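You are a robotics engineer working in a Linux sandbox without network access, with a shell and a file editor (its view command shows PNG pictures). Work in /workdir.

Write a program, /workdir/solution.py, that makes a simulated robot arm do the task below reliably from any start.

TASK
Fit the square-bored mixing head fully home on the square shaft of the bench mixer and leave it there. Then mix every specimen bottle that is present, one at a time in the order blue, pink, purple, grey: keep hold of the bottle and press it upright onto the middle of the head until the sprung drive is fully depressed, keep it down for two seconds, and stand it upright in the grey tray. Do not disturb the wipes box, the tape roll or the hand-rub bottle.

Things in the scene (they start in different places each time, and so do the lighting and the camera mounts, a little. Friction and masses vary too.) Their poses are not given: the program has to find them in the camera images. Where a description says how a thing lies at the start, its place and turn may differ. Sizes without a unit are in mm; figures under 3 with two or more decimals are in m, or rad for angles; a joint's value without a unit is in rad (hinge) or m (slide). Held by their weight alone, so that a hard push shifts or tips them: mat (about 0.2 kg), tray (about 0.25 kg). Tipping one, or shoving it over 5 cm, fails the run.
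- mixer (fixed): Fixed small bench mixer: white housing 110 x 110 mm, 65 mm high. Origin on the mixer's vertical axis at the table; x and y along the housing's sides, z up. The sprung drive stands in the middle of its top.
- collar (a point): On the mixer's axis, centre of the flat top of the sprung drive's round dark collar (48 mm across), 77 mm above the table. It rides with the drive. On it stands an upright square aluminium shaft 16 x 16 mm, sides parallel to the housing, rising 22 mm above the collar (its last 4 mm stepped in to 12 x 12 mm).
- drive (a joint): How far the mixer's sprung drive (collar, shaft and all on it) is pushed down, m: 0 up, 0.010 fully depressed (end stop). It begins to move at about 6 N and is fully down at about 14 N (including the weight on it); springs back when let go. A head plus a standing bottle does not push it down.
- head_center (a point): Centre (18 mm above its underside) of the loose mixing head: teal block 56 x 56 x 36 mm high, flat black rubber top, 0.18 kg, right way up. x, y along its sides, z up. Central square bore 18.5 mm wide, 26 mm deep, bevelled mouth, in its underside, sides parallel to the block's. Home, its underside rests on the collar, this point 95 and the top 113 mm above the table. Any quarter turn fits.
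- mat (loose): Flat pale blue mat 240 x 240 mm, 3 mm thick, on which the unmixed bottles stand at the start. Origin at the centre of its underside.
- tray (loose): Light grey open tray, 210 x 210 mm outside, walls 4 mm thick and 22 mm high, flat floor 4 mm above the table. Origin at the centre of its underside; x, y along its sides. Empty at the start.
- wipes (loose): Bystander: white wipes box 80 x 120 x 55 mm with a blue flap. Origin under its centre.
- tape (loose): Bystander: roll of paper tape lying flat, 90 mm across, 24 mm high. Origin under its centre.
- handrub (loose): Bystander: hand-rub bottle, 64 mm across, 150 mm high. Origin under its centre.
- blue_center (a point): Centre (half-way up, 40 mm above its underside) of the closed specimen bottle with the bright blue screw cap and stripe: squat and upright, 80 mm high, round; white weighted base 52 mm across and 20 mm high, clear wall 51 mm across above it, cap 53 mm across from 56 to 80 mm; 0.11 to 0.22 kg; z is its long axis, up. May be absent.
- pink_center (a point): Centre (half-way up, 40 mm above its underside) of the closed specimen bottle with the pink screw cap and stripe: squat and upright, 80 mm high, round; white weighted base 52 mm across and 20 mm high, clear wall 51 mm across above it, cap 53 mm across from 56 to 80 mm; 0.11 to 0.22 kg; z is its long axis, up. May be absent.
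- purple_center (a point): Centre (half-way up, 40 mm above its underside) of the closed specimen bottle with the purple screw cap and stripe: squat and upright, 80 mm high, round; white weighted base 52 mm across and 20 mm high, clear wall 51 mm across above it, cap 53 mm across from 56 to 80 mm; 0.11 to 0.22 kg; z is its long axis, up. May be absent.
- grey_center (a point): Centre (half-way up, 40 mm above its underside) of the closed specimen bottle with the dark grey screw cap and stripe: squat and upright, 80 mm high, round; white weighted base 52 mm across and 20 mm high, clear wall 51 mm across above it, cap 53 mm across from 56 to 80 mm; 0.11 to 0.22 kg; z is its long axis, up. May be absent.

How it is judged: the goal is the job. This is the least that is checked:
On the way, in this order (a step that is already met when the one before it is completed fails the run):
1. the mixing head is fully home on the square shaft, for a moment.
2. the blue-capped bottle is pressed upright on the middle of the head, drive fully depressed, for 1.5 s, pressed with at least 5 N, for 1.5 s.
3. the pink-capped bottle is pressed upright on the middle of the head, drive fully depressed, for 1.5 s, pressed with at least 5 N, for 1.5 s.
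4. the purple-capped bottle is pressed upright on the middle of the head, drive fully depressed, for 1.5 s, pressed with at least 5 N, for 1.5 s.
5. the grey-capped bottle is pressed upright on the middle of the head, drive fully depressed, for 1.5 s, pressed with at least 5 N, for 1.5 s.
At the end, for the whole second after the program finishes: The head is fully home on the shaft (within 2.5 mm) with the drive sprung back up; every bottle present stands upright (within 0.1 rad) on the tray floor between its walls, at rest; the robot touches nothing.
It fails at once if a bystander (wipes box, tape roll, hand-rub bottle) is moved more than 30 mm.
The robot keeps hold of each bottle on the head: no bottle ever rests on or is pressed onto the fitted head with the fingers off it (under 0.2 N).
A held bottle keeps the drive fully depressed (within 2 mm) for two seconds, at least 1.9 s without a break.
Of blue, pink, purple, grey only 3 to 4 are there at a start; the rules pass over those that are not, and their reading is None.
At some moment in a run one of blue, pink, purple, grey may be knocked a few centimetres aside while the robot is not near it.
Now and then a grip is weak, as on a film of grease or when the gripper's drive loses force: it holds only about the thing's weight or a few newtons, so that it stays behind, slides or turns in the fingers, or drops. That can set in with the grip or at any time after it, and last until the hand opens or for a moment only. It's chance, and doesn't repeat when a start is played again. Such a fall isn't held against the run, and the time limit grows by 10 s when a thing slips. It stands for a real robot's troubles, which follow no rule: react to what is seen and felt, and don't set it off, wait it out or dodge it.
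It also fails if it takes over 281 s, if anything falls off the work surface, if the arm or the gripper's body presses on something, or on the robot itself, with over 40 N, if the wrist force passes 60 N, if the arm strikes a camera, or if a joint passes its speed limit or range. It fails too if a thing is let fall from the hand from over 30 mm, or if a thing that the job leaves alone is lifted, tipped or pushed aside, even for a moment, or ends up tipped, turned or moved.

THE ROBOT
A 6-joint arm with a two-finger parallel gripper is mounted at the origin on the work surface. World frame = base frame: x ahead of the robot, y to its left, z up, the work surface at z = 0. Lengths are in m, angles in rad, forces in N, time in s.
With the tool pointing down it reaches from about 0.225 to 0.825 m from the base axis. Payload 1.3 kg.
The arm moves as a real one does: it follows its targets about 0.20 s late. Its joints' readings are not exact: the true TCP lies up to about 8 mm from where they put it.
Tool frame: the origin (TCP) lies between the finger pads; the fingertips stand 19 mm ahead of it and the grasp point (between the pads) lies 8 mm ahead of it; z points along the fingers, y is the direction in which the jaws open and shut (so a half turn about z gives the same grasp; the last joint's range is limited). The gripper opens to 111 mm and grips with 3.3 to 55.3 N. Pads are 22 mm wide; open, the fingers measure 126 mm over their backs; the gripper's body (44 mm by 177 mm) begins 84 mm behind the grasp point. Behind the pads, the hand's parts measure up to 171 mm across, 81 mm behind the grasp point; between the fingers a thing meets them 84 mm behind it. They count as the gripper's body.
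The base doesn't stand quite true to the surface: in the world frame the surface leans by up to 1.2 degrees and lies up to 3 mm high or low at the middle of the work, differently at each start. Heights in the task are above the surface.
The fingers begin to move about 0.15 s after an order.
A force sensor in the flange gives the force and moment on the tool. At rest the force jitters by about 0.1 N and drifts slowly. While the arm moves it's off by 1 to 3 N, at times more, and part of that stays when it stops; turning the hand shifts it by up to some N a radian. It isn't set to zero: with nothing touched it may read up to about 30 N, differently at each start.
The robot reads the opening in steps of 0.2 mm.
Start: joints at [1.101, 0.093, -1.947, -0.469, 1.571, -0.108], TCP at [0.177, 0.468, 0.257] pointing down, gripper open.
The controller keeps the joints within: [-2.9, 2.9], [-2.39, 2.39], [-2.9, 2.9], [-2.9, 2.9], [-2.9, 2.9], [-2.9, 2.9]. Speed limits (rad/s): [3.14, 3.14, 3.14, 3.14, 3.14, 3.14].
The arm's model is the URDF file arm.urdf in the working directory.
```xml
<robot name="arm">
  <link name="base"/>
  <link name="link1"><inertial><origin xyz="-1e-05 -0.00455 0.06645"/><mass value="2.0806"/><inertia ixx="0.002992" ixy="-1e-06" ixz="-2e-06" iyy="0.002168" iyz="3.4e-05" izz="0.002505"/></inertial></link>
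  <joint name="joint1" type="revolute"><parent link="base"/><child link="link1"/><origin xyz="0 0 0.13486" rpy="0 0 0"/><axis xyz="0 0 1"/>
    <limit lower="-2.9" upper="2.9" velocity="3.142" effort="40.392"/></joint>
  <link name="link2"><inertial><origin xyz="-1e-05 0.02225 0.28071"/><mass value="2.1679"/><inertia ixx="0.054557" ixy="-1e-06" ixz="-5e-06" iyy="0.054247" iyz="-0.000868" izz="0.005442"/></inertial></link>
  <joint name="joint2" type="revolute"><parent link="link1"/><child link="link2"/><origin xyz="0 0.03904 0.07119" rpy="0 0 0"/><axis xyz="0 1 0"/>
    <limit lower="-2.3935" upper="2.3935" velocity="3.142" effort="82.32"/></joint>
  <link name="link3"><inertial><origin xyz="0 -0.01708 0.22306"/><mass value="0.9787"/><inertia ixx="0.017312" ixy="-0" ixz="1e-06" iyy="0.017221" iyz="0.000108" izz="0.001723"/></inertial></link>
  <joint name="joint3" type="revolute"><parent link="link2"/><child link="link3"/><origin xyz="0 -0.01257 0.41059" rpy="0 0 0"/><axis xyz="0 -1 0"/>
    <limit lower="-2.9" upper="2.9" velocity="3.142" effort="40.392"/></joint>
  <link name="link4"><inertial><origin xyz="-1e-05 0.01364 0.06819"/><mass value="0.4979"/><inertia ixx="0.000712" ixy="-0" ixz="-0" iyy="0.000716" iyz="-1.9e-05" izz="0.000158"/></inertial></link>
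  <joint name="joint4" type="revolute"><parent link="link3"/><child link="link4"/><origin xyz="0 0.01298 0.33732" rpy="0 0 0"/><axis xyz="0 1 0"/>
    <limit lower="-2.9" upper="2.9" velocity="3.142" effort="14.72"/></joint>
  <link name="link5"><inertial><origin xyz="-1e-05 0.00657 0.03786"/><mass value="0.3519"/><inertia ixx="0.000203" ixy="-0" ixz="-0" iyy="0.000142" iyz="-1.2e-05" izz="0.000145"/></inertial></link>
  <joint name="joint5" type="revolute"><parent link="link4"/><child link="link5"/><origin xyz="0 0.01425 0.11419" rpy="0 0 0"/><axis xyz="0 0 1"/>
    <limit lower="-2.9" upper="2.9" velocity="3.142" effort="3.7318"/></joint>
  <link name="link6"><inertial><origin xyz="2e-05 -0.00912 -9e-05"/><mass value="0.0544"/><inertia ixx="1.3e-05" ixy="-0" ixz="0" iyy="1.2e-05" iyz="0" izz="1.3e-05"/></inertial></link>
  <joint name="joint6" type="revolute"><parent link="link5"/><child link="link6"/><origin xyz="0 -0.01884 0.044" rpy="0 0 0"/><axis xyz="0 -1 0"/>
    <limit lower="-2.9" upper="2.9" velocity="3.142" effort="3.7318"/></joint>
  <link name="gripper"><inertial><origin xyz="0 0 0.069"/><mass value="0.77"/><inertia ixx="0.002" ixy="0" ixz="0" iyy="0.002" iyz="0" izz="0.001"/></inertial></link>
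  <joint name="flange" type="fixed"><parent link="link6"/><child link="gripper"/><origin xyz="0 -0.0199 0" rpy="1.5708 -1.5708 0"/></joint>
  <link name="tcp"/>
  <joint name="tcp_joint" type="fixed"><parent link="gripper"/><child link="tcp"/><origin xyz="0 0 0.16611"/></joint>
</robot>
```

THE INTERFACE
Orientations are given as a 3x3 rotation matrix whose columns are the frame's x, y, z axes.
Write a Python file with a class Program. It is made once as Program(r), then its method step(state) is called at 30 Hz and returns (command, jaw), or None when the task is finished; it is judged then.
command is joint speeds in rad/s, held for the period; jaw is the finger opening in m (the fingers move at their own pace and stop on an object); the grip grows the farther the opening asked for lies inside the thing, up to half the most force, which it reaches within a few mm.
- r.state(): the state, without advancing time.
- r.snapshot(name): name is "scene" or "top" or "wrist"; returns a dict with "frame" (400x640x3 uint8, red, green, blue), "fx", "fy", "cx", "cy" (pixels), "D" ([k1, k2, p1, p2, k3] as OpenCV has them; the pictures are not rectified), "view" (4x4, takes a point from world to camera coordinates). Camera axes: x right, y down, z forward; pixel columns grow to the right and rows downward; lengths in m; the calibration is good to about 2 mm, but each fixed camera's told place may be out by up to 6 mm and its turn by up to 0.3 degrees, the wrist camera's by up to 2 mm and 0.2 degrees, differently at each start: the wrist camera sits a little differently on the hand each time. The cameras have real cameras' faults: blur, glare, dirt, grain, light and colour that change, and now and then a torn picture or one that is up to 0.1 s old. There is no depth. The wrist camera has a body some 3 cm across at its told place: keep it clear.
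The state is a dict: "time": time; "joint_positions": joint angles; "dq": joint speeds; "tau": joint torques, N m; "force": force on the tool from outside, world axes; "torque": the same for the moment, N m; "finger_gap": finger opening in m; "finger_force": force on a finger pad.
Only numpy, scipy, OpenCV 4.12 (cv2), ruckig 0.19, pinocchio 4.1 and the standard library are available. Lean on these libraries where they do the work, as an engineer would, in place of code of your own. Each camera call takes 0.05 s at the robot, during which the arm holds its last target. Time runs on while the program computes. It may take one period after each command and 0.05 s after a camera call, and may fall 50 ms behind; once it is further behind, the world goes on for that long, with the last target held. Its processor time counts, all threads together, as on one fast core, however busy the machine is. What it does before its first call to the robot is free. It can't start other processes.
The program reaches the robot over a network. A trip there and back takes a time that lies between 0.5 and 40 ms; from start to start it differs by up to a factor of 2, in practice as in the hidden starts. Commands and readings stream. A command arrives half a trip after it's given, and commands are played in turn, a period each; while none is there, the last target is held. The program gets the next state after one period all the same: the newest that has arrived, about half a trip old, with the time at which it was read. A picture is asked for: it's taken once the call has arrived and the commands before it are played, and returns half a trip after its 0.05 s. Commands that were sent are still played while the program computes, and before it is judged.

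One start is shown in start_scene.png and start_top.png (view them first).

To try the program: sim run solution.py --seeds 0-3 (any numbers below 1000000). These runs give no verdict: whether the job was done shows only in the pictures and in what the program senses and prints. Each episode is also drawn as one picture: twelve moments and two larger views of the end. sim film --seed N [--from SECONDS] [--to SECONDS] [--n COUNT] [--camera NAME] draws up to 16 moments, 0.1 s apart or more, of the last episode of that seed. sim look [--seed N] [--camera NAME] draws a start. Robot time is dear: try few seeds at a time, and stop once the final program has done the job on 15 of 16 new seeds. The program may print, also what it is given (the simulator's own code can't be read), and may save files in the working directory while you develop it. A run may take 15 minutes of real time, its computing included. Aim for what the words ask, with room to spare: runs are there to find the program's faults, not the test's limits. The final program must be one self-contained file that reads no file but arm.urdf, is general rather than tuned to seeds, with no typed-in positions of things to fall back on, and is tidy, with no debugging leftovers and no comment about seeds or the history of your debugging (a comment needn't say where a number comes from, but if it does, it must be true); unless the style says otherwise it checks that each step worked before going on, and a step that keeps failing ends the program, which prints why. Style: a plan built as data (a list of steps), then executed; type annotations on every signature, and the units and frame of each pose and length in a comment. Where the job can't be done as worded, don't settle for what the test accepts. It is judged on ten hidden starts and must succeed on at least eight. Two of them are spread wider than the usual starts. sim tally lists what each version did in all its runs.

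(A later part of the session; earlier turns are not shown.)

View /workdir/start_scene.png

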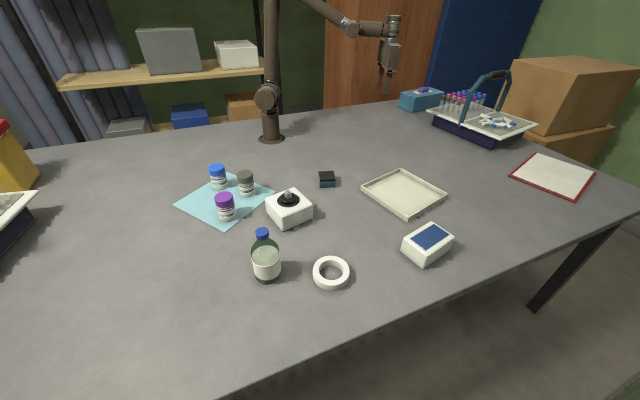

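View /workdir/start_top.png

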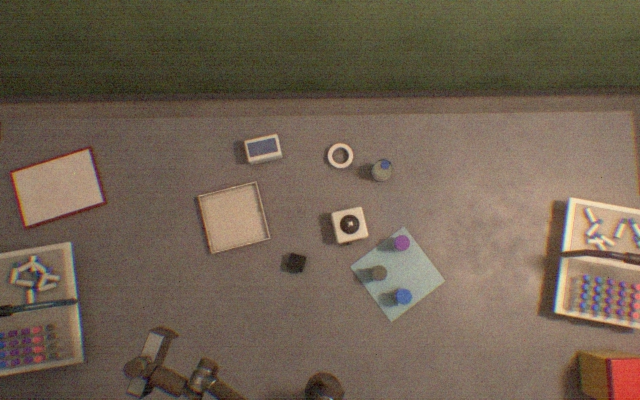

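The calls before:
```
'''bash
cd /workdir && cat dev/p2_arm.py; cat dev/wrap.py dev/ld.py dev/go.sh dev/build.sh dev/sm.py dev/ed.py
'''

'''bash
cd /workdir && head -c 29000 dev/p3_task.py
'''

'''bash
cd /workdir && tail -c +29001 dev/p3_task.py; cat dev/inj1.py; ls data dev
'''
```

```text


# ---------------------------------------------------------------- arm

PERIOD = 1 / 30
JAW_OPEN = 0.111
FINGERTIP = 0.019  # m beyond the TCP
LINK_RADIUS = 0.045  # m, a bound for the forearm and the wrist
WRIST_TURN = 2.6  # rad; the most the hand's yaw may differ from the arm's bearing
JOINT_STIFFNESS = np.array([1100.0, 1100.0, 900.0, 280.0, 280.0, 280.0])  # N m/rad, approximate
POINT_DOWN = np.diag([1.0, -1.0, -1.0])  # the tool frame in the frame of the hand's pose


def bearing(pose: Array) -> float:
    return float(np.arctan2(pose[1], pose[0]))


def to_polar(pose: Array) -> list[float]:
    """(radius, bearing, z, wrist turn, pitch): moves run straight in these, so they skirt the base."""
    return [float(np.hypot(*pose[:2])), bearing(pose), pose[2], wrapped(pose[3] - bearing(pose)), pose[4]]


def from_polar(polar: list[float]) -> Array:
    radius, angle, z, turn, pitch = polar
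    return make_pose(radius * np.cos(angle), radius * np.sin(angle), z, angle + turn, pitch)


def hand_points(pose: Array, opening: float) -> Array:
    """World points over the fingers, the gripper's body and the wrist camera."""
    def block(xs: Iterable[float], ys: Iterable[float], zs: Iterable[float]) -> Array:
        return np.array(list(product(xs, ys, zs)))

    backs = np.outer([-1, 1], [opening / 2, opening / 2 + 0.008]).ravel()
    local = np.vstack([block((-0.012, 0, 0.012), backs, np.linspace(-FINGERTIP, 0.073, 6)),
                       block((-0.022, 0, 0.022), np.linspace(-0.089, 0.089, 9), (0.073, 0.12, 0.2)),
                       block((0.045, 0.09), (-0.045, 0.0, 0.045), (0.125, 0.17))])
    return pose[:3] + local @ rotation(pose).T


class Arm:
    """Moves and force-guided pushes as generators of joint-speed commands."""

    def __init__(self, state: State) -> None:
        self.model = pin.buildModelFromUrdf("arm.urdf")
        self.data = self.model.createData()
        self.tcp = self.model.getFrameId("tcp")
        self.state = state
        self.jaw = JAW_OPEN
        self.joints = np.array(state["joint_positions"], float)  # the controller's target
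        self.pose = self.measured()  # the hand's target
        self.slack = self.joints - self.solve(self.pose)  # joint error still to be worked off
        self.forces: deque[Array] = deque(maxlen=6)  # recent readings, tool frame
        self.zero = np.zeros(3)
        self.load = 0.0  # N, the upward force, smoothed
        self.sense(state)

    def sense(self, state: State) -> None:
        self.state = state
        self.forces.append(self.tool(state["joint_positions"]).rotation.T @ state["force"])

    def tool(self, joints: Array) -> pin.SE3:
        pin.framesForwardKinematics(self.model, self.data, np.asarray(joints, float))
        return self.data.oMf[self.tcp].copy()

    def jacobian(self, joints: Array) -> Array:
        return pin.computeFrameJacobian(self.model, self.data, joints, self.tcp, pin.LOCAL_WORLD_ALIGNED)

    def measured(self) -> Array:
        """The hand's pose by the joint readings."""
        tool = self.tool(self.state["joint_positions"])
        _, pitch, yaw = pin.rpy.matrixToRpy(tool.rotation @ POINT_DOWN)
        return make_pose(*tool.translation, yaw, pitch)

    def link_points(self, joints: Array) -> Array:
        """World points along the links, from the base to the flange."""
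        self.tool(joints)
        origins = [frame.translation.copy() for frame in self.data.oMi]
        return np.vstack([np.linspace(a, b, 9) for a, b in zip(origins, origins[1:])])

    def can_follow(self, poses: list[Array]) -> bool:
        """Whether the arm can move through the poses in turn."""
        try:
            for start, goal in zip(poses, poses[1:]):
                for polar in np.linspace(to_polar(start), to_polar(goal), 6):
                    self.solve(from_polar(polar))
        except StepFailed:
            return False
        return True

    def solve(self, pose: Array) -> Array:
        """The joints nearest the present target that put the hand at the pose."""
        joints, axes = self.joints.copy(), rotation(pose) @ POINT_DOWN
        for _ in range(40):
            tool = self.tool(joints)
            error = np.r_[pose[:3] - tool.translation, pin.log3(axes @ tool.rotation.T)]
            if np.abs(error).max() < 1e-6:
                if (np.abs(joints) > self.model.upperPositionLimit - 0.05).any():
                    break
                return joints
            step = np.linalg.lstsq(self.jacobian(joints), error, rcond=1e-4)[0]
            joints += step / max(1.0, np.abs(step).max() / 0.3)
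        raise StepFailed(f"the pose {pose.round(3)} is out of reach")

    def tare(self) -> None:
        self.zero = np.mean(self.forces, axis=0)

    def felt(self) -> Array:
        """Force on the hand since the last tare; N, world axes."""
        recent = np.mean(list(self.forces)[-2:], axis=0)
        return self.tool(self.state["joint_positions"]).rotation @ (recent - self.zero)

    def command(self, pose: Array, load: float = 0.0) -> Motion:
        """One period toward a pose; cancels the sideways bend that an upward load (N) gives the arm."""
        joints, self.load = self.solve(pose), load
        if load:
            jacobian = self.jacobian(joints)
            bend = jacobian @ (jacobian[2] * load / JOINT_STIFFNESS)
            joints -= np.linalg.solve(jacobian, bend * [1, 1, 0, 1, 1, 1])
        self.slack -= np.clip(self.slack, -0.05 * PERIOD, 0.05 * PERIOD)
        speeds = np.clip((joints + self.slack - self.joints) / PERIOD, -2.4, 2.4)
        self.joints, self.pose = self.joints + speeds * PERIOD, pose
        yield speeds

    def hold(self, seconds: float) -> Motion:
        for _ in range(round(seconds / PERIOD)):
            yield from self.command(self.pose)

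    def settle(self) -> Motion:
        """Wait until the hand has caught up with its target and stands still."""
        yield from self.hold(0.3)
        for _ in range(10):
            before = self.measured()
            yield from self.hold(0.1)
            if np.abs((self.measured() - before) * [1, 1, 1, 0.1, 0.2]).max() < 0.0003:
                return

    def resync(self) -> Motion:
        """In free air, take the readings as the controller's target, which the arm does not report."""
        yield from self.settle()
        self.joints = np.array(self.state["joint_positions"], float)
        self.slack = self.joints - self.solve(self.pose)

    def move(self, goal: Array, speed: float = 0.3, limit: float = 14.0,
             check: Callable[[], None] = lambda: None) -> Motion:
        """Go to a pose at up to `speed` (m/s); brakes and fails if `check` does or a force passes `limit`."""
        start = np.mean(self.forces, axis=0)
        planner, wish, step = ruckig.Ruckig(5, PERIOD), ruckig.InputParameter(5), ruckig.OutputParameter(5)
        wish.current_position, wish.target_position = to_polar(self.pose), to_polar(goal)
        wish.max_velocity = [speed, speed / 0.55, speed, 4 * speed, 2.5 * speed]
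        wish.max_acceleration = [0.7, 1.2, 0.7, 3.0, 1.5]
        wish.max_jerk = [4.0, 7.0, 4.0, 15.0, 8.0]
        wish.synchronization = ruckig.Synchronization.Phase
        trouble, running = None, True
        while running:
            running = planner.update(wish, step) == ruckig.Result.Working
            step.pass_to_input(wish)
            yield from self.command(from_polar(step.new_position))
            if np.linalg.norm(np.mean(list(self.forces)[-2:], axis=0) - start) > limit:
                yield from self.give_way()
                raise StepFailed("the hand ran into something")
            if trouble is None:
                try:
                    check()
                except StepFailed as failure:
                    trouble, wish.control_interface = failure, ruckig.ControlInterface.Velocity
        if trouble:
            raise trouble

    def give_way(self) -> Motion:
        """Pull the target back to where the hand is, which takes the load off it."""
        start, here = self.pose, self.measured()
        ticks = 1 + int(np.linalg.norm(here[:3] - start[:3]) / (0.15 * PERIOD))
        for tick in range(1, ticks + 1):
            yield from self.command(start + np.r_[here[:3] - start[:3], 0, 0] * tick / ticks)

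    def comply(self, force: float, speed: float) -> Motion:
        """One period of pressing down with a force (N) at up to `speed` (m/s), yielding sideways."""
        felt = self.felt()
        give = float(np.sum(self.jacobian(self.joints)[2] ** 2 / JOINT_STIFFNESS))  # m/N
        self.load += 0.25 * (max(felt[2], 0.0) - self.load)
        sideways = 0.0004 * (felt[:2] - np.clip(felt[:2], -1.5, 1.5))
        down = speed if felt[2] < 0.55 * force else np.clip(2.0 * give * (force - felt[2]), -speed, speed)
        yield from self.command(self.pose + PERIOD * np.r_[sideways, -down, 0, 0], self.load)

    def push(self, force: float, floor: float, speed: float, seconds: float = 0.0) -> Motion:
        """Go down until a force (N) has been kept for `seconds`; False if the TCP reaches `floor` (m) first."""
        since, deadline = None, self.state["time"] + seconds + 15.0
        while self.measured()[2] > floor and self.state["time"] < deadline:
            now = self.state["time"]
            since = (since or now) if self.felt()[2] > 0.85 * force else None
            if since and now - since >= seconds:
                return True
            yield from self.comply(force, speed)
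        return False

    def ease(self) -> Motion:
        """Rise, yielding sideways, until the hand is nearly free of load."""
        for _ in range(round(2.5 / PERIOD)):
            if self.felt()[2] < 4.5:
                return
            yield from self.comply(1.0, 0.02)

    def set_jaw(self, opening: float) -> Motion:
        """Order an opening (m) and wait until the fingers have stopped."""
        self.jaw = opening
        yield from self.hold(0.4)
        for _ in range(15):
            before = self.state["finger_gap"]
            yield from self.hold(0.1)
            if abs(self.state["finger_gap"] - before) < 0.0005:
                return


# ================= development wrapper =================
import pickle as _pk, time as _tm, traceback as _tb, inspect as _in
np.set_printoptions(precision=4, suppress=True, linewidth=200)
_L = dict(states=[], shots=[], events=[], loc=[])
_now = [0.0]
def _ev(*a):
    _L['events'].append(f"{_now[0]:6.1f} " + " ".join(str(x) for x in a))
class _R:
    def __init__(s, r): s.r = r
    def state(s): return s.r.state()
    def snapshot(s, n):
        p = s.r.snapshot(n); _L['shots'].append((_now[0], n, p)); return p
def _spy(f):
    def g(picture, shape, guess, *a, **k):
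        o = f(picture, shape, guess, *a, **k)
        _ev('   ', f.__name__, shape.half_x, 'guess', guess[:4], '->', o[0][:4], round(o[1], 2))
        _L['loc'].append((_now[0], len(_L['shots']), picture.frame, (shape.half_x, shape.half_y, shape.corner), guess, o)); return o
    return g
locate = _spy(locate); _ll = locate_lying
def locate_lying(p, c, *a): return _spy(lambda p, s, *a: _ll(p, c, *a))(p, LYING_BOTTLE, *a)
_h = Cell.hints
def _hints(s, n):
    o = _h(s, n); _ev('hints', *[x[:2] for x in o]); return o
Cell.hints = _hints
locate_held = _spy(locate_held)
def _wrap(cls, name, after=None):
    f = getattr(cls, name)
    def g(self, *a, **k):
        if not after: _ev(name, *a)
        o = yield from f(self, *a, **k)
        if after: _ev(name, after(self, o, a))
        return o
    setattr(cls, name, g)
for _n in ('survey', 'pick_head', 'fit_head', 'check_head', 'pick_bottle', 'mix_bottle', 'store_bottle', 'recover', 'set_down', 'release', 'grasp', 'search', 'stand_up', 'final_check', 'lift_off'):
    if hasattr(Cell, _n): _wrap(Cell, _n)
_wrap(Cell, 'measure_mixer', lambda s, o, a: (s.things['mixer'].pose, 'top', s.top_error, 'wrist', s.wrist_error, list(s.things)))
_wrap(Cell, 'inspect_grip', lambda s, o, a: f"{s.grip.offset*1e3} seen {s.grip.sighted if s.grip.sighted is None else s.grip.sighted*1e3} ret {o} gap {s.arm.state['finger_gap']:.4f} f {s.arm.state['finger_force']:.1f}")
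_wrap(Arm, 'push', lambda s, o, a: f"{o} {np.array(a)} at {s.measured()} felt {s.felt().round(1)}")
_wrap(Arm, 'ease', lambda s, o, a: f"at {s.measured()} felt {s.felt().round(1)}")
_P = Program
class Program(_P):
    def __init__(self, r):
        super().__init__(_R(r))
    def step(self, state):
        _now[0] = state['time']; a = self.cell.arm
        try: o = super().step(state)
        except Exception: print(_tb.format_exc()); o = None
        _L['states'].append((state, a.pose.copy(), a.joints.copy(), a.jaw, a.felt(), a.measured()))
        if o is None or (state['time'] > 275 and not _L.get('saved')):
            _L['saved'] = True
            _L['things'] = {k: t.pose for k, t in self.cell.things.items()}
            name = f"data/run_{_tm.time():.2f}"
            shots = _L['shots']
            for i in range(0, len(shots), 60): _pk.dump(shots[i:i + 60], open(f'{name}.s{i // 60:02d}', 'wb'))
            _pk.dump(dict(_L, shots=None), open(name + '.pkl', 'wb')); open(name + '.txt', 'w').write("\n".join(_L['events']) + "\n"); print(name)
        return o
import sys; sys.path.insert(0,'.')
from solution import *
import pickle,glob
np.set_printoptions(precision=4,suppress=True,linewidth=200)
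def load(seed):
    L=pickle.load(open(f'data/seed{seed}.pkl','rb')); L['shots']=sum([pickle.load(open(f,'rb')) for f in sorted(glob.glob(f'data/seed{seed}.s[0-9]*'))],[])
    G={}
    for t,n,p in L['shots']: G.setdefault((t,n),[]).append(p)
    L['G']=G; return L
def px(v,P):
    W=np.linalg.inv(v.frame); return cv2.projectPoints(P@W[:3,:3].T+W[:3,3],np.zeros(3),np.zeros(3),v.intrinsics,v.distortion)[0][:,0]
def sheet(ims,cols=3,name='m.png',scale=1):
    ims=list(ims)+[0*ims[0]]*(-len(ims)%cols); cv2.imwrite(name,cv2.resize(np.vstack([np.hstack(ims[i:i+cols]) for i in range(0,len(ims),cols)]),None,fx=scale,fy=scale,interpolation=cv2.INTER_AREA))
def locs(seed,t0,t1):
    L=load(seed); ims=[]
    for t,n,frame,sh,g,(p,q) in L['loc']:
        if t0<=t<=t1:
            v=replace(Picture.merge([s[2] for s in L['shots'][n-3:n]]),frame=frame); im=(255*(v.rgb/255)**.75).astype('u1')[...,::-1].copy()
            for u in px(v,p[:3]+Shape(*sh).outline(50)[0]@rotation(p)[:,:2].T): cv2.circle(im,tuple(u.round().astype(int)),1,(0,255,0))
            cv2.putText(im,f'{seed} {t:.1f} q{q:.2f}',(5,25),0,.8,(0,0,255),2); ims.append(im)
    return ims
def trace(seed,t0,t1,k=4):
    np.set_printoptions(precision=1)
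    for st,pose,j,jaw,felt,meas in pickle.load(open(f'data/seed{seed}.pkl','rb'))['states'][::k]:
        if t0<st['time']<t1: print(f"{st['time']:.1f}",pose[:3]*1e3,meas[:3]*1e3,f"{meas[3]-pose[3]:.3f} {meas[4]:.3f}",felt,f"{st['finger_gap']*1e3:.1f} {st['finger_force']:.1f}")
cd /workdir; sim run ${2:-dev/logged.py} --seeds $1 > dev/last.txt; cat dev/last.txt
python3 - <<'P'
import re,glob,os
s=open('dev/last.txt').read()
for blk in re.split(r'(?m)^(?=seed \d+:)',s):
    m=re.match(r'seed (\d+):',blk); n=re.findall(r'data/run_[0-9.]+',blk)
    if m and n:
        for f in glob.glob(f'data/seed{m[1]}.*'): os.remove(f)
        for f in glob.glob(n[-1]+'.*'): os.rename(f,f.replace(n[-1],f'data/seed{m[1]}'))
P
cd /workdir; cat dev/p1_vision.py dev/p2_arm.py dev/p3_task.py > solution.py; cat solution.py dev/wrap.py $1 > dev/logged.py
import sys,re,pickle,numpy as np
for s in sys.argv[1:]:
    E=open(f'data/seed{s}.txt').read().splitlines(); S=pickle.load(open(f'data/seed{s}.pkl','rb'))['states']
    print('==',s,'probes',sum('push' in e and '[8.' in e for e in E),'| min share',min(float(e.split()[-1]) for e in E if ' locate ' in e),'held',min(float(e.split()[-1]) for e in E if 'locate_held' in e),
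      '| slid',[(e.split()[0],round(float(re.search(r'ret (\S+)',e)[1])*1e3)) for e in E if 'ret ' in e and 'ret 0.0 ' not in e])
    z=lambda e:float(re.search(r'at \[\s*\S+\s+\S+\s+(\S+)',e)[1])
    P=[e for e in E if ' push ' in e]
    for a,b in zip(P,P[1:]):
        if '[19.5' in b or '[16.' in b:
            t=float(b.split()[0]); W=[x for x in S if t-2.2<x[0]['time']<t]; F=np.array([x[4] for x in W]); Z=np.array([x[5][2] for x in W])
            print('   ',t,b.split()[2],f"travel {1e3*(z(a)-z(b)):.1f} above floor {1e3*(z(b)-float(re.search(r'push \S+ \[\S+\s+(\S+)',b)[1])):.1f}", f"Fmin {F[:,2].min():.1f} lat {np.abs(F[:,:2]).max():.1f} dz {np.ptp(Z)*1e3:.1f}" if '19.5' in b else 'head')
def sub(f,a,b):
    s=open(f).read(); assert s.count(a)==1,(f,a,s.count(a)); open(f,'w').write(s.replace(a,b))
def between(f,a,b,new):
    s=open(f).read(); i=s.index(a); j=s.index(b,i); open(f,'w').write(s[:i]+new+s[j:])
V,A,T,W='dev/p1_vision.py','dev/p2_arm.py','dev/p3_task.py','dev/wrap.py'
```

```text


# ---------------------------------------------------------------- the job

LOOK_HEIGHT = 0.195  # m, TCP above the surface; the fingertips clear everything on the bench
SEARCH_HEIGHT = 0.245  # m, likewise, with a stray bottle standing on top of something
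CARRY_MARGIN = 0.025  # m under a carried thing
FINGER_ROOM = 0.011  # m between each open finger and the thing
HEAD_GRIP, BOTTLE_GRIP = 0.006, 0.023  # m, TCP below the top face
FIRM_GRIP = 20.0  # N on a pad; a sound grip gives about 27
TOUCH_FORCE, PROBE_FORCE, SEAT_FORCE, MIX_FORCE = 4.5, 8.0, 16.0, 19.5  # N; the drive bottoms out at about 14
MIX_SECONDS = 2.3
CREEP = 0.012  # m/s, when feeling for contact
PROBES = 0.0022 * np.array([(0, 0), (1, 0), (-1, 0), (0, 1), (0, -1),
                            (1, 1), (-1, 1), (-1, -1), (1, -1)])  # m, hand frame: where the bore is tried


@dataclass
class Grip:
    """A thing in the hand; `offset` (m) is the centre of its top face in the hand's pose frame."""
    name: str
    height: float  # m
    width: float  # m, between the jaws
    origin: Array  # the hand's pose when it was picked up
    offset: Array
    sighted: Array | None = None  # the offset as the wrist camera last made it out

    @property
    def hang(self) -> float:
        """From the TCP down to the thing's underside, m."""
        return self.height - self.offset[2]

    def hand_for(self, base: Array, yaw: float) -> Array:
        """The hand pose at a yaw that puts the centre of the thing's underside at `base`."""
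        return shifted(make_pose(*base[:3], yaw), (-self.offset[0], 0, self.hang))


class Cell:
    """The robot, what it knows of the bench, and the skills that the plan's steps are made of."""

    def __init__(self, robot: Any) -> None:
        self.robot = robot
        self.arm = Arm(robot.state())
        self.things: dict[str, Thing] = {}
        self.levels = [make_pose(0, 0, 0)]  # points measured on the surface
        self.top_error = np.zeros(3)  # of the top camera's told place; m, world axes
        self.wrist_error = np.zeros(2)  # of the wrist camera's told place; m, camera x and y
        self.backdrops: list[Picture] = []  # the first and the latest top picture
        self.grip: Grip | None = None
        self.lost: set[str] = set()
        self.mixed: set[str] = set()
        self.stored: set[str] = set()

    # ---- what is known

    def surface(self, pose: Array) -> float:
        """Height (m) of the surface at the nearest place where it was measured."""
        return float(min(reversed(self.levels), key=lambda level: distance(level, pose))[2])

    def other_bottles(self, name: str) -> list[Array]:
        return [thing.pose for key, thing in self.things.items() if key in COLOURS and key != name]

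    def in_tray(self, colour: str) -> bool:
        return self.things["tray"].beside(self.things[colour].pose) < -0.02

    def obstacles(self, skip: str) -> list[Thing]:
        solid = [thing for name, thing in self.things.items() if name not in (skip, "mat", "tray")]
        mixer, tray = self.things["mixer"].pose, self.things["tray"].pose
        solid.append(Thing(COLLAR, shifted(mixer, (0, 0, SHAFT_HEIGHT - HOUSING_HEIGHT))))
        for side in range(4):
            wall = shifted(tray + [0, 0, 0, side * np.pi / 2, 0], (TRAY.half_x - TRAY_WALL / 2, 0, 0))
            solid.append(Thing(Shape(TRAY_WALL / 2, TRAY.half_y), wall))
        return solid

    def merit(self, hand: Array, width: float, skip: str) -> float:
        """Rates a hand pose by the room (m) round the open hand and, given enough, by a small wrist turn."""
        solid, turn = self.obstacles(skip), abs(to_polar(hand)[3])
        if turn > WRIST_TURN:
            return -1.0
        points = hand_points(hand, width + 2 * FINGER_ROOM)
        room = min(thing.clearance(points).min() for thing in solid)
        if hand[4]:
            try:
                links = self.arm.link_points(self.arm.solve(hand))[20:]
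            except StepFailed:
                return -1.0
            gaps = [thing.clearance(links).min() for thing in solid] + [links[:, 2].min() - self.surface(hand)]
            room = min(room, min(gaps) - LINK_RADIUS)
        return min(room, 0.02) - 0.001 * turn

    def behind_arm(self, patch: Patch, picture: Picture) -> Array:
        """The patch's cells that the arm hides in a picture just taken."""
        eye = picture.frame[:3, 3]
        points = np.vstack([self.arm.link_points(self.arm.state["joint_positions"]),
                            hand_points(self.arm.measured(), self.arm.jaw)])
        scale = (patch.centre[2] - eye[2]) / (points[:, 2:] - eye[2])
        cells = ((eye + (points - eye) * scale)[:, :2] - patch.centre[:2]) / patch.cell + patch.count
        mask = np.zeros(patch.brightness.shape, np.uint8)
        for row, column in cells:
            cv2.circle(mask, (round(column), round(row)), round(0.06 / patch.cell), 1, -1)
        return mask > 0

    # ---- looking

    def top_picture(self, count: int = 3) -> Picture:
        shots = [self.robot.snapshot("top") for _ in range(count)]
        return Picture.merge(shots, level_rows=True).moved(self.top_error)

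    def wrist_picture(self) -> Motion:
        yield from self.arm.settle()
        picture = Picture.merge([self.robot.snapshot("wrist") for _ in range(3)])
        return picture.moved(picture.frame[:3, :2] @ self.wrist_error)

    def track_bottles(self, picture: Picture) -> set[str]:
        """Update where the standing bottles are, as any may have been knocked; returns those seen."""
        mat = self.things["mat"]
        patch = table_patch(picture, mat.pose[2] + BOTTLE_HEIGHT)
        hidden = self.behind_arm(patch, picture)
        allowed = within_reach(patch, 0.9) & ~hidden
        for name in ("mixer", "head", "wipes", "tape", "handrub"):
            allowed &= patch.range_from(self.things[name].pose, self.things[name].shape) > 0.02
        caps, seen = find_caps(patch, allowed), set()
        for colour in COLOURS:
            known = self.things.get(colour)
            if known is None:
                inset = 0.022 if colour == "grey" else -0.05  # off the mat, a shadow can pass for the grey cap
                choices = [(score, pose) for name, pose, score in caps
                           if name == colour and score > 0.5 and mat.beside(pose) < -inset]
            elif (self.grip and self.grip.name == colour) or hidden[patch.range_from(known.pose) < 0.01].any():
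                continue
            else:
                choices = [(score + 0.25 * (distance(pose, known.pose) < 0.015), at_height(pose, known.pose[2]))
                           for name, pose, score in caps if name == colour and distance(pose, known.pose) < 0.1]
            if choices:
                self.things[colour] = Thing(CAP, max(choices, key=lambda choice: choice[0])[1])
                seen.add(colour)
        self.backdrops = self.backdrops[:1] + [picture]
        return seen

    def look_at(self, name: str, yaw: float, radius: float, doubt: float = 0.005) -> Motion:
        """Measure a standing thing from above with the wrist camera; returns whether it was there."""
        thing = self.things[name]
        z = max(self.surface(thing.pose) + LOOK_HEIGHT, thing.pose[2] + 0.07)
        yield from self.travel(make_pose(*thing.pose[:2], z, yaw))
        picture = yield from self.wrist_picture()
        pose, share = locate(picture, thing.shape, thing.pose, radius, doubt, self.other_bottles(name))
        if share < 0.55:
            return False
        thing.pose = pose
        return True

    def inspect_grip(self) -> Motion:
        """Look at the held thing; returns how far (m) it has slid up in the fingers since the last look."""
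        picture = yield from self.wrist_picture()
        self.check_held()
        grip, hand = self.grip, self.arm.measured()
        first = grip.sighted is None
        expected = shifted(hand, grip.offset if first else grip.sighted)
        pose, share = locate_held(picture, self.things[grip.name].shape, expected, first)
        slid = float(pose[2] - expected[2])
        if share < 0.3 or (abs(slid) < 0.005 and not first):
            return 0.0
        grip.sighted = (pose[:3] - hand[:3]) @ rotation(hand) * [1, 0, 1]
        if first:
            return 0.0
        grip.offset = grip.offset + [0, 0, slid]
        return slid

    def hints(self, name: str) -> list[Array]:
        """Places where a lost thing may be, from the top camera, likeliest first."""
        picture, last = self.top_picture(5), self.things[name].pose
        patch = table_patch(picture, self.surface(last) + 0.05)
        allowed = within_reach(patch, 0.85) & ~self.behind_arm(patch, picture)
        for key, thing in self.things.items():
            if key in (*COLOURS, "handrub") and key != name:
                allowed &= patch.range_from(thing.pose, thing.shape) > 0.02
        change = novelty(patch, self.backdrops) / (1 + (patch.range_from(last) / 0.4) ** 2)
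        places = []
        for _ in range(2):
            places.append(patch.best(lambda _: change, (0.0,), allowed)[0])
            allowed &= patch.range_from(places[-1]) > 0.07
        return [places[0], last, places[1]]

    def search(self, name: str) -> Motion:
        """Find a thing that is not where it was thought to be; a toppled bottle is stood up."""
        yield from self.park()
        thing, others = self.things[name], self.other_bottles(name)
        height = HEAD_HEIGHT if name == "head" else BOTTLE_HEIGHT
        for hint in self.hints(name):
            floor = self.surface(hint) + 0.002
            yield from self.go(make_pose(*hint[:2], floor + SEARCH_HEIGHT, bearing(hint)))
            picture = yield from self.wrist_picture()
            supports = [floor] + [self.things[key].pose[2] for key in ("mixer", "head", "wipes")
                                  if key != name and self.things[key].beside(hint) < 0.025]
            if name == "head" and self.things["mixer"].beside(hint) < 0:
                supports.append(floor + COLLAR_HEIGHT)
            pose, share = max((locate(picture, thing.shape, at_height(hint, z + height), 0.05, 0.005, others)
                               for z in supports), key=lambda found: found[1])
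            if share < 0.75 and name != "head":
                lying, score = locate_lying(picture, name, at_height(hint, floor + CAP.radius), 0.07, others)
                if score > max(0.7, share + 0.15):
                    yield from self.go(make_pose(*lying[:2], floor + LOOK_HEIGHT, bearing(lying)))
                    lying, _ = locate_lying((yield from self.wrist_picture()), name, lying, 0.03, others)
                    pose, share = (yield from self.stand_up(name, lying)), 1.0
            if share >= 0.6:
                thing.pose = pose
                self.lost.discard(name)
                return
        raise StepFailed(f"{name} was not found again")

    # ---- handling

    def check_held(self) -> None:
        if self.grip and self.arm.state["finger_gap"] < self.grip.width - 0.01:
            name, self.grip = self.grip.name, None
            self.things[name].pose[:2] = self.arm.measured()[:2]
            self.lost.add(name)
            raise StepFailed(f"{name} slipped out of the fingers")

    def check_firm(self) -> None:
        self.check_held()
        if self.arm.state["finger_force"] < FIRM_GRIP and self.arm.state["finger_gap"] > self.grip.width - 0.002:
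            raise StepFailed(f"the grip on {self.grip.name} has gone weak")

    def go(self, goal: Array, speed: float = 0.3, limit: float = 14.0, firm: bool = False) -> Motion:
        yield from self.arm.move(goal, speed, limit, self.check_firm if firm else self.check_held)

    def travel(self, goal: Array, firm: bool = False) -> Motion:
        """Up, across above everything near the way, and down to the goal; `firm` demands a sound grip."""
        start, skip = self.arm.pose, self.grip.name if self.grip else ""
        if distance(start, goal) > 0.008 or abs(wrapped(start[3] - goal[3])) > 0.1:
            way = np.array([from_polar(polar) for polar in np.linspace(to_polar(start), to_polar(goal), 40)])
            tops = [thing.pose[2] for thing in self.obstacles(skip) if thing.beside(way).min() < 0.065]
            hang = self.grip.hang if self.grip else FINGERTIP
            z = max(max(tops, default=self.surface(goal)) + hang + CARRY_MARGIN, goal[2])
            if start[2] < z - 0.005:
                yield from self.go(at_height(start, z), 0.2, firm=firm)
            yield from self.go(at_height(goal, z), firm=firm)
        yield from self.go(goal, 0.12, firm=firm)

    def rise(self, height: float = LOOK_HEIGHT) -> Motion:
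        pose = self.arm.pose
        yield from self.go(at_height(pose, max(pose[2], self.surface(pose) + height)), 0.2, 25.0)
        self.arm.jaw = JAW_OPEN

    def park(self) -> Motion:
        """Swing the empty hand out of the top camera's way."""
        yield from self.rise(SEARCH_HEIGHT)
        yield from self.go(from_polar([0.33, np.copysign(1.35, self.arm.pose[1]), self.arm.pose[2], 0.0, 0.0]))
        yield from self.arm.settle()

    def close_on(self, name: str, hand: Array, width: float) -> Motion:
        """From just above a thing, lower the open fingers round it and close them."""
        yield from self.arm.settle()
        yield from self.go(hand, 0.04, 7.0)
        yield from self.arm.settle()
        yield from self.arm.set_jaw(width - 0.02)
        if abs(self.arm.state["finger_gap"] - width) > 0.005:
            self.lost.add(name)
            raise StepFailed(f"the fingers did not close on {name}")

    def grasp(self, name: str, hand: Array, width: float, height: float) -> Motion:
        """Take a measured thing, lift it a little and check that it came along."""
        top = self.things[name].pose
        self.arm.jaw = width + 2 * FINGER_ROOM
        yield from self.travel(at_height(hand, top[2] + FINGERTIP + 0.014))
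        yield from self.close_on(name, hand, width)
        offset = (top[:3] - self.arm.measured()[:3]) @ rotation(hand) * [1, 0, 1]
        self.grip = Grip(name, height, width, hand, offset)
        yield from self.inspect_grip()
        yield from self.go(shifted(hand, (0, 0, 0.015)), 0.06, firm=True)
        if (yield from self.inspect_grip()):
            raise StepFailed(f"{name} slid in the fingers")

    def set_down(self, base: Array, yaw: float, doubt: float) -> Motion:
        """Lower the held thing until it is felt to stand, within `doubt` (m) of `base`, and let go."""
        yield from self.travel(shifted(self.grip.hand_for(base, yaw), (0, 0, doubt)))
        yield from self.inspect_grip()
        floor = max(self.grip.hand_for(base, yaw)[2] - doubt - 0.005, base[2] + FINGERTIP + 0.002)
        self.arm.tare()
        touched = yield from self.arm.push(TOUCH_FORCE, floor, CREEP)
        yield from self.arm.give_way()
        if not touched:
            yield from self.inspect_grip()
        yield from self.release()

    def release(self) -> Motion:
        yield from self.arm.hold(0.2)
        self.check_held()
        grip, self.grip = self.grip, None
        self.things[grip.name].pose = shifted(self.arm.measured() * [1, 1, 1, 1, 0], grip.offset)
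        yield from self.arm.set_jaw(grip.width + 2 * FINGER_ROOM)
        yield from self.rise()

    def stand_up(self, colour: str, lying: Array) -> Motion:
        """Turn a lying bottle upright with a slanted grasp; returns the pose of its cap where it now stands."""
        width, along, setback = 2 * CAP.radius, 0.052, 0.006  # the grasp: m from the base and from the axis
        point, mat = shifted(lying, (along - BOTTLE_HEIGHT / 2, 0, 0)), self.things["mat"].pose
        z = self.surface(lying) + LOOK_HEIGHT + 0.03
        spots = [spot for spot in (shifted(mat, (x, y, 0)) for x, y in product((-0.07, 0, 0.07), repeat=2))
                 if all(distance(spot, other) > 0.07 for other in self.other_bottles(colour))]

        def ranked(poses: Iterable[Array]) -> list[Array]:
            rated = [(self.merit(pose, width, colour) - 0.004 * abs(abs(pose[4]) - np.pi / 4), pose)
                     for pose in (shifted(pose, (0, 0, setback)) for pose in poses)]
            return [pose for merit, pose in sorted(rated, key=lambda item: -item[0]) if merit > -0.006]

        def quarter_turns() -> Iterator[tuple[Array, Array]]:
            for take in ranked(make_pose(*point[:3], lying[3] + np.pi * (side < 0), side * lean)
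                               for side in (1, -1) for lean in (0.3, 0.55, 0.8)):
                pitch = take[4] - np.copysign(np.pi / 2, take[4])
                for put in ranked(make_pose(*spot[:2], spot[2] + along, bearing(spot) + turn, pitch)
                                  for spot in spots for turn in np.linspace(-2.4, 2.4, 9)):
                    if self.arm.can_follow([self.arm.pose, at_height(take, z), at_height(put, z)]):
                        yield take, put

        take, put = next(quarter_turns(), (None, None))
        if take is None:
            raise StepFailed(f"there is no room to stand the {colour} bottle up")
        self.arm.jaw = width + 2 * FINGER_ROOM
        yield from self.go(at_height(take, z), 0.25, 25.0)
        yield from self.go(at_height(take, take[2] + 0.06), 0.15)
        yield from self.close_on(colour, take, width)
        self.grip = Grip(colour, BOTTLE_HEIGHT, width, take, np.zeros(3))
        yield from self.go(at_height(take, z), 0.12)
        yield from self.go(at_height(put, z), 0.25, 25.0)
        yield from self.go(at_height(put, put[2] + 0.025), 0.12)
        yield from self.arm.settle()
        self.arm.tare()
        yield from self.arm.push(TOUCH_FORCE, put[2] - 0.02, CREEP)
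        yield from self.arm.give_way()
        self.check_held()
        self.grip = None
        top = make_pose(*shifted(put, (0, 0, -setback))[:2], mat[2] + BOTTLE_HEIGHT)
        self.things[colour].pose = top
        yield from self.arm.set_jaw(width + 2 * FINGER_ROOM)
        yield from self.rise(SEARCH_HEIGHT)
        yield from self.go(self.arm.pose * [1, 1, 1, 1, 0], 0.3, 25.0)
        return top

    def recover(self) -> Motion:
        """After a failed step: put back whatever is still held, and get the open hand clear."""
        grip = self.grip
        if grip and grip.origin[4]:
            yield from self.lay_back()
        elif grip:
            yield from self.set_down(self.things[grip.name].pose - [0, 0, grip.height, 0, 0], grip.origin[3], 0.008)
            return
        if self.arm.jaw < 0.07:
            yield from self.arm.set_jaw(0.078)
        yield from self.rise()

    def lay_back(self) -> Motion:
        """Lay a bottle that was being stood up back where it lay."""
        take, z = self.grip.origin, self.surface(self.arm.pose) + LOOK_HEIGHT + 0.03
        for goal in (at_height(self.arm.pose, z), at_height(take, z), at_height(take, take[2] + 0.004)):
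            yield from self.go(goal, 0.12, 25.0)
        yield from self.arm.settle()
        self.grip = None

    # ---- the plan's steps

    def survey(self) -> Motion:
        yield from self.arm.hold(0.3)
        self.top_error, self.wrist_error, self.backdrops = np.zeros(3), np.zeros(2), []
        picture = self.top_picture(5)
        self.things = survey_bench(picture, lambda patch: self.behind_arm(patch, picture))
        if len(self.track_bottles(picture)) < 3:
            raise StepFailed("the top camera shows fewer than three bottles")

    def measure_mixer(self) -> Motion:
        """Fix the mixer with the wrist camera, and correct both cameras' told places by it."""
        rough, views = self.things["mixer"].pose, []
        for turn, step in ((np.pi / 2, 0.0), (-np.pi / 2, 0.0), (-np.pi / 2, -0.05)):
            yield from self.travel(shifted(make_pose(*rough[:2], LOOK_HEIGHT, bearing(rough) + turn), (0, step, 0)))
            if not views:
                yield from self.arm.resync()
            views.append((yield from self.wrist_picture()))
        mixer, self.wrist_error = triangulate_ring(views, rough)
        self.top_error = mixer[:3] - rough[:3]
        self.backdrops = [picture.moved(self.top_error) for picture in self.backdrops]
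        for thing in self.things.values():
            thing.pose = thing.pose + np.r_[self.top_error, 0, 0]
        self.things["mixer"].pose = mixer
        self.levels = [shifted(mixer, (0, 0, -HOUSING_HEIGHT))]

    def head_grasp(self) -> Array:
        top = self.things["head"].pose
        poses = [make_pose(*top[:2], top[2] - HEAD_GRIP, top[3] + k * np.pi / 2) for k in range(4)]
        return max(poses, key=lambda pose: self.merit(pose, 2 * HEAD.half_y, "head"))

    def pick_head(self) -> Motion:
        """Looks from a quarter turn off the grasp, which best shows the direction the jaws do not centre."""
        if "head" in self.lost:
            yield from self.search("head")
        grasp = self.head_grasp()
        if not (yield from self.look_at("head", grasp[3] - np.copysign(np.pi / 2, to_polar(grasp)[3]), 0.035, 0.003)):
            self.lost.add("head")
            raise StepFailed("the wrist camera does not show the head")
        yield from self.grasp("head", self.head_grasp(), 2 * HEAD.half_y, HEAD_HEIGHT)

    def fit_head(self) -> Motion:
        """Lower the head over the shaft, feel for the bore if it catches, and push it home."""
        grip, mixer = self.grip, self.things["mixer"].pose
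        collar = shifted(mixer, (0, 0, COLLAR_HEIGHT - HOUSING_HEIGHT))
        home = max((grip.hand_for(collar, mixer[3] + k * np.pi / 2) for k in range(4)),
                   key=lambda pose: self.merit(pose, grip.width, "head"))
        yield from self.travel(shifted(home, (0, 0, SHAFT_HEIGHT - COLLAR_HEIGHT + 0.012)), firm=True)
        if (yield from self.inspect_grip()):
            raise StepFailed("the head slid in the fingers")
        self.arm.tare()
        entered = home[2] + 0.007  # m; caught on the shaft's step, the head stays 18 mm above home
        for offset in PROBES:
            if any(offset):
                caught = self.arm.measured()[2]
                yield from self.arm.give_way()
                yield from self.go(at_height(self.arm.pose, caught + 0.022), 0.06, 25.0, firm=True)
                yield from self.go(at_height(shifted(home, (*offset, 0)), caught + 0.012), 0.04, 25.0, firm=True)
                yield from self.arm.settle()
            if not (yield from self.arm.push(PROBE_FORCE, entered, CREEP, 0.2)):
                yield from self.arm.push(SEAT_FORCE, home[2] - DRIVE_TRAVEL - 0.009, CREEP, 0.3)
                break
        yield from self.arm.ease()
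        yield from self.inspect_grip()
        if self.arm.measured()[2] - grip.hang > collar[2] + 0.008:
            raise StepFailed("the head did not go onto the shaft")
        yield from self.release()

    def check_head(self) -> Motion:
        mixer, head = self.things["mixer"].pose, self.things["head"]
        home = shifted(mixer, (0, 0, COLLAR_HEIGHT + HEAD_HEIGHT - HOUSING_HEIGHT))
        seen = yield from self.look_at("head", self.arm.pose[3], 0.012, 0.02)
        if not seen or distance(head.pose, home) > 0.007 or head.pose[2] > home[2] + 0.011:
            raise StepFailed("the head is not home")
        head.pose = home

    def bottle_grasp(self, top: Array, colour: str) -> Array:
        poses = [make_pose(*top[:2], top[2] - BOTTLE_GRIP, bearing(top) + turn) for turn in np.linspace(-1.6, 1.6, 33)]
        return max(poses, key=lambda pose: self.merit(pose, 2 * CAP.radius, colour))

    def pick_bottle(self, colour: str) -> Motion:
        if colour in self.lost:
            yield from self.search(colour)
        else:
            self.track_bottles(self.top_picture())
        yaw = self.bottle_grasp(self.things[colour].pose, colour)[3]
        if not (yield from self.look_at(colour, yaw, 0.045)):
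            self.lost.add(colour)
            raise StepFailed(f"the wrist camera does not show the {colour} bottle")
        hand = self.bottle_grasp(self.things[colour].pose, colour)
        yield from self.grasp(colour, hand, 2 * CAP.radius, BOTTLE_HEIGHT)

    def press(self, touch: Array) -> Motion:
        """Press the held bottle down from near the hand pose `touch`; returns whether the drive stayed down."""
        floor = self.things["head"].pose[2] + BOTTLE_HEIGHT - BOTTLE_GRIP - DRIVE_TRAVEL - 0.018
        yield from self.go(shifted(touch, (0, 0, 0.014)), 0.05)
        if not (yield from self.arm.push(TOUCH_FORCE, floor, CREEP)):
            return False
        contact = self.arm.measured()[2]
        held = yield from self.arm.push(MIX_FORCE, floor, CREEP, MIX_SECONDS)
        return held and contact - self.arm.measured()[2] > DRIVE_TRAVEL / 2

    def lift_off(self) -> Motion:
        """Raise the bottle off the head; if it stays behind, slide the fingers back and return False."""
        yield from self.arm.give_way()
        yield from self.inspect_grip()
        start = self.arm.measured()[2]
        yield from self.go(at_height(self.arm.pose, start + DRIVE_TRAVEL + 0.015), 0.04, 40.0)
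        slid = yield from self.inspect_grip()
        if slid > -0.009:
            return True
        yield from self.arm.push(TOUCH_FORCE, self.arm.measured()[2] + slid - 0.005, CREEP)
        yield from self.arm.give_way()
        return False

    def mix_bottle(self, colour: str) -> Motion:
        """Press the held bottle onto the middle of the head, keep the drive down, and lift it off."""
        grip, head = self.grip, self.things["head"].pose
        yaw = bearing(head) + 0.5 * to_polar(self.arm.pose)[3]
        yield from self.travel(shifted(grip.hand_for(head, yaw), (0, 0, CARRY_MARGIN)), firm=True)
        yield from self.inspect_grip()
        self.arm.tare()
        if (yield from self.press(grip.hand_for(head, yaw))):
            self.mixed.add(colour)
        if not (yield from self.lift_off()) and not (yield from self.lift_off()):
            print(f"The grip is too weak to lift the {colour} bottle off the head: it has to be taken afresh there.")
            yield from self.arm.set_jaw(grip.width + 0.006)
            yield from self.arm.set_jaw(grip.width - 0.02)
            yield from self.lift_off()
        if colour not in self.mixed:
            raise StepFailed(f"the {colour} bottle did not keep the drive down")

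    def tray_spot(self, colour: str) -> Array:
        """A place on the tray's floor: the middle of a free quarter, the farthest first."""
        tray, others = self.things["tray"].pose, self.other_bottles(colour)

        def merit(local: tuple[float, float]) -> float:
            spot = shifted(tray, (*local, 0))
            room = min([distance(spot, other) for other in others] + [0.08])
            return room - 0.3 * np.abs(np.abs(local) - 0.048).sum() + 0.005 * np.hypot(*spot[:2])

        spot = shifted(tray, (*max(product(np.linspace(-0.06, 0.06, 11), repeat=2), key=merit), 0))
        return at_height(spot, self.surface(spot) + TRAY_FLOOR)

    def store_bottle(self, colour: str) -> Motion:
        self.track_bottles(self.top_picture())
        base = self.tray_spot(colour)
        yaw = self.bottle_grasp(shifted(base, (0, 0, BOTTLE_HEIGHT)), colour)[3]
        yield from self.set_down(base, yaw, 0.016)
        level = shifted(self.things[colour].pose, (0, 0, -BOTTLE_HEIGHT - TRAY_FLOOR))
        if not (yield from self.look_at(colour, yaw, 0.015)):
            self.lost.add(colour)
            raise StepFailed(f"the {colour} bottle is not standing where it was put")
        if not self.in_tray(colour):
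            raise StepFailed(f"the {colour} bottle is not in the tray")
        self.levels.append(level)
        self.stored.add(colour)

    def final_check(self) -> Motion:
        """With the hand out of the way, make sure that every bottle still stands in the tray."""
        yield from self.park()
        seen = self.track_bottles(self.top_picture())
        for colour in (colour for colour in COLOURS if colour in self.things):
            if colour not in seen:
                print(f"The top camera does not confirm the {colour} cap; only its outline can be checked.")
                if not (yield from self.look_at(colour, bearing(self.things[colour].pose), 0.045)):
                    self.lost.add(colour)
            if colour in self.lost or not self.in_tray(colour):
                self.stored.discard(colour)
                raise StepFailed(f"the {colour} bottle does not stand in the tray")


# ---------------------------------------------------------------- the plan

@dataclass(frozen=True)
class Step:
    """One step of the plan; after a failure the plan is taken up again at the step named `retry`."""
    name: str
    action: Callable[[], Motion]
    retry: str
    wanted: Callable[[], bool] = lambda: True


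def build_plan(cell: Cell) -> list[Step]:
    def pending(colour: str, finished: set[str]) -> Callable[[], b
```

```text
ool]:
        return lambda: colour in cell.things and colour not in finished

    plan = [Step("survey the bench", cell.survey, "survey the bench"),
            Step("measure the mixer", cell.measure_mixer, "survey the bench"),
            Step("pick the head", cell.pick_head, "pick the head"),
            Step("fit the head", cell.fit_head, "pick the head"),
            Step("check the head", cell.check_head, "pick the head")]
    for colour in COLOURS:
        pick = f"pick {colour}"
        plan += [Step(pick, partial(cell.pick_bottle, colour), pick, pending(colour, cell.stored)),
                 Step(f"mix {colour}", partial(cell.mix_bottle, colour), pick, pending(colour, cell.mixed)),
                 Step(f"store {colour}", partial(cell.store_bottle, colour), pick, pending(colour, cell.stored))]
    return plan + [Step("check the tray", cell.final_check, f"pick {COLOURS[0]}")]


class Program:
    MAX_FAILURES = 5  # of one step

    def __init__(self, r: Any) -> None:
        cv2.setNumThreads(1)
        self.cell = Cell(r)
        self.motion = self.execute(build_plan(self.cell))

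    def attempt(self, name: str, action: Callable[[], Motion]) -> Motion:
        """Run an action; returns whether it worked, and prints why not."""
        try:
            yield from action()
        except StepFailed as failure:
            print(f"{self.cell.arm.state['time']:.1f} s, {name}: {failure}")
            return False
        return True

    def execute(self, plan: list[Step]) -> Motion:
        names, failures, index = [step.name for step in plan], Counter(), 0
        while index < len(plan):
            step = plan[index]
            if not step.wanted() or (yield from self.attempt(step.name, step.action)):
                index += 1
                continue
            failures[step.name] += 1
            while failures[step.name] <= self.MAX_FAILURES and not (yield from self.attempt("recover", self.cell.recover)):
                failures[step.name] += 1
            if failures[step.name] >= self.MAX_FAILURES:
                print(f"Stopped: '{step.name}' keeps failing.")
                return
            index = names.index(step.retry)
        print("Done: the head is fitted; mixed and stored:", ", ".join(c for c in COLOURS if c in self.cell.stored))

    def step(self, state: State) -> tuple[Array, float] | None:
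        self.cell.arm.sense(state)
        speeds = next(self.motion, None)
        return None if speeds is None else (speeds, self.cell.arm.jaw)

_fit = Cell.fit_head
def _f(s):
    m = s.things['mixer']; true = m.pose.copy(); m.pose = true + [0.0022, -0.0032, 0, 0, 0]
    try: yield from _fit(s)
    finally: m.pose = true
Cell.fit_head = _f
_done = []
def _m(s, colour):
    if colour in _done or (colour == 'purple' and 'grey' in s.things) or (colour == 'blue' and 'grey' not in s.things):
        s.mixed.add(colour); return
    _done.append(colour); k = len(_done) - 1
    spot = from_polar([0.38, 0.0, s.surface(s.arm.pose) + 0.22, [-1.57, 1.3, -1.2, 1.7][k], 0])
    yield from s.travel(spot)
    spot = spot + [0, 0, 0, 0, -1.2]
    yield from s.go(spot, 0.3, 30)
    yield from s.go(spot - [0, 0, 0.162, 0, 0], 0.12, 30)
    yield from s.arm.settle()
    s.grip = None; s.lost.add(colour); s.things[colour].pose[:2] = spot[:2]
    yield from s.arm.set_jaw(0.1)
    yield from s.go(spot, 0.15, 30)
    yield from s.go(spot * [1, 1, 1, 1, 0], 0.3, 30)
    raise StepFailed('TEST: laid down')
Cell.mix_bottle = _m
data:
look
p0_1799221571.69.pkl
p0_1799221572.32.pkl
p0_1799221572.80.pkl
seed0.pkl
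seed0.s00
seed0.s01
seed0.s02
seed0.txt
seed11.pkl
seed11.s00
seed11.s01
seed11.s02
seed11.txt
seed13.pkl
seed13.s00
seed13.txt
seed16.pkl
seed16.s00
seed16.s01
seed16.s02
seed16.txt
seed2.pkl
seed2.s00
seed2.s01
seed2.s02
seed2.txt
seed22.pkl
seed22.s00
seed22.s01
seed22.s02
seed22.txt
seed29.pkl
seed29.s00
seed29.s01
seed29.txt
seed3.pkl
seed3.s00
seed3.s01
seed3.s02
seed3.txt
seed36.pkl
seed36.s00
seed36.s01
seed36.s02
seed36.txt
seed4.pkl
seed4.s00
seed4.s01
seed4.s02
seed4.txt
seed42.pkl
seed42.s00
seed42.s01
seed42.s02
seed42.txt
seed44.pkl
seed44.s00
seed44.s01
seed44.s02
seed44.txt

dev:
a1.py
a2.py
build.sh
coarse.py
ed.py
go.sh
inj1.py
last.txt
ld.py
logged.py
o.py
p1_vision.py
p2_arm.py
p3_task.py
probe0.py
probe1.py
probe1_body.py
sm.py
t1.py
t2.py
t3.py
t4.py
t5.py
t6.py
wrap.py
```

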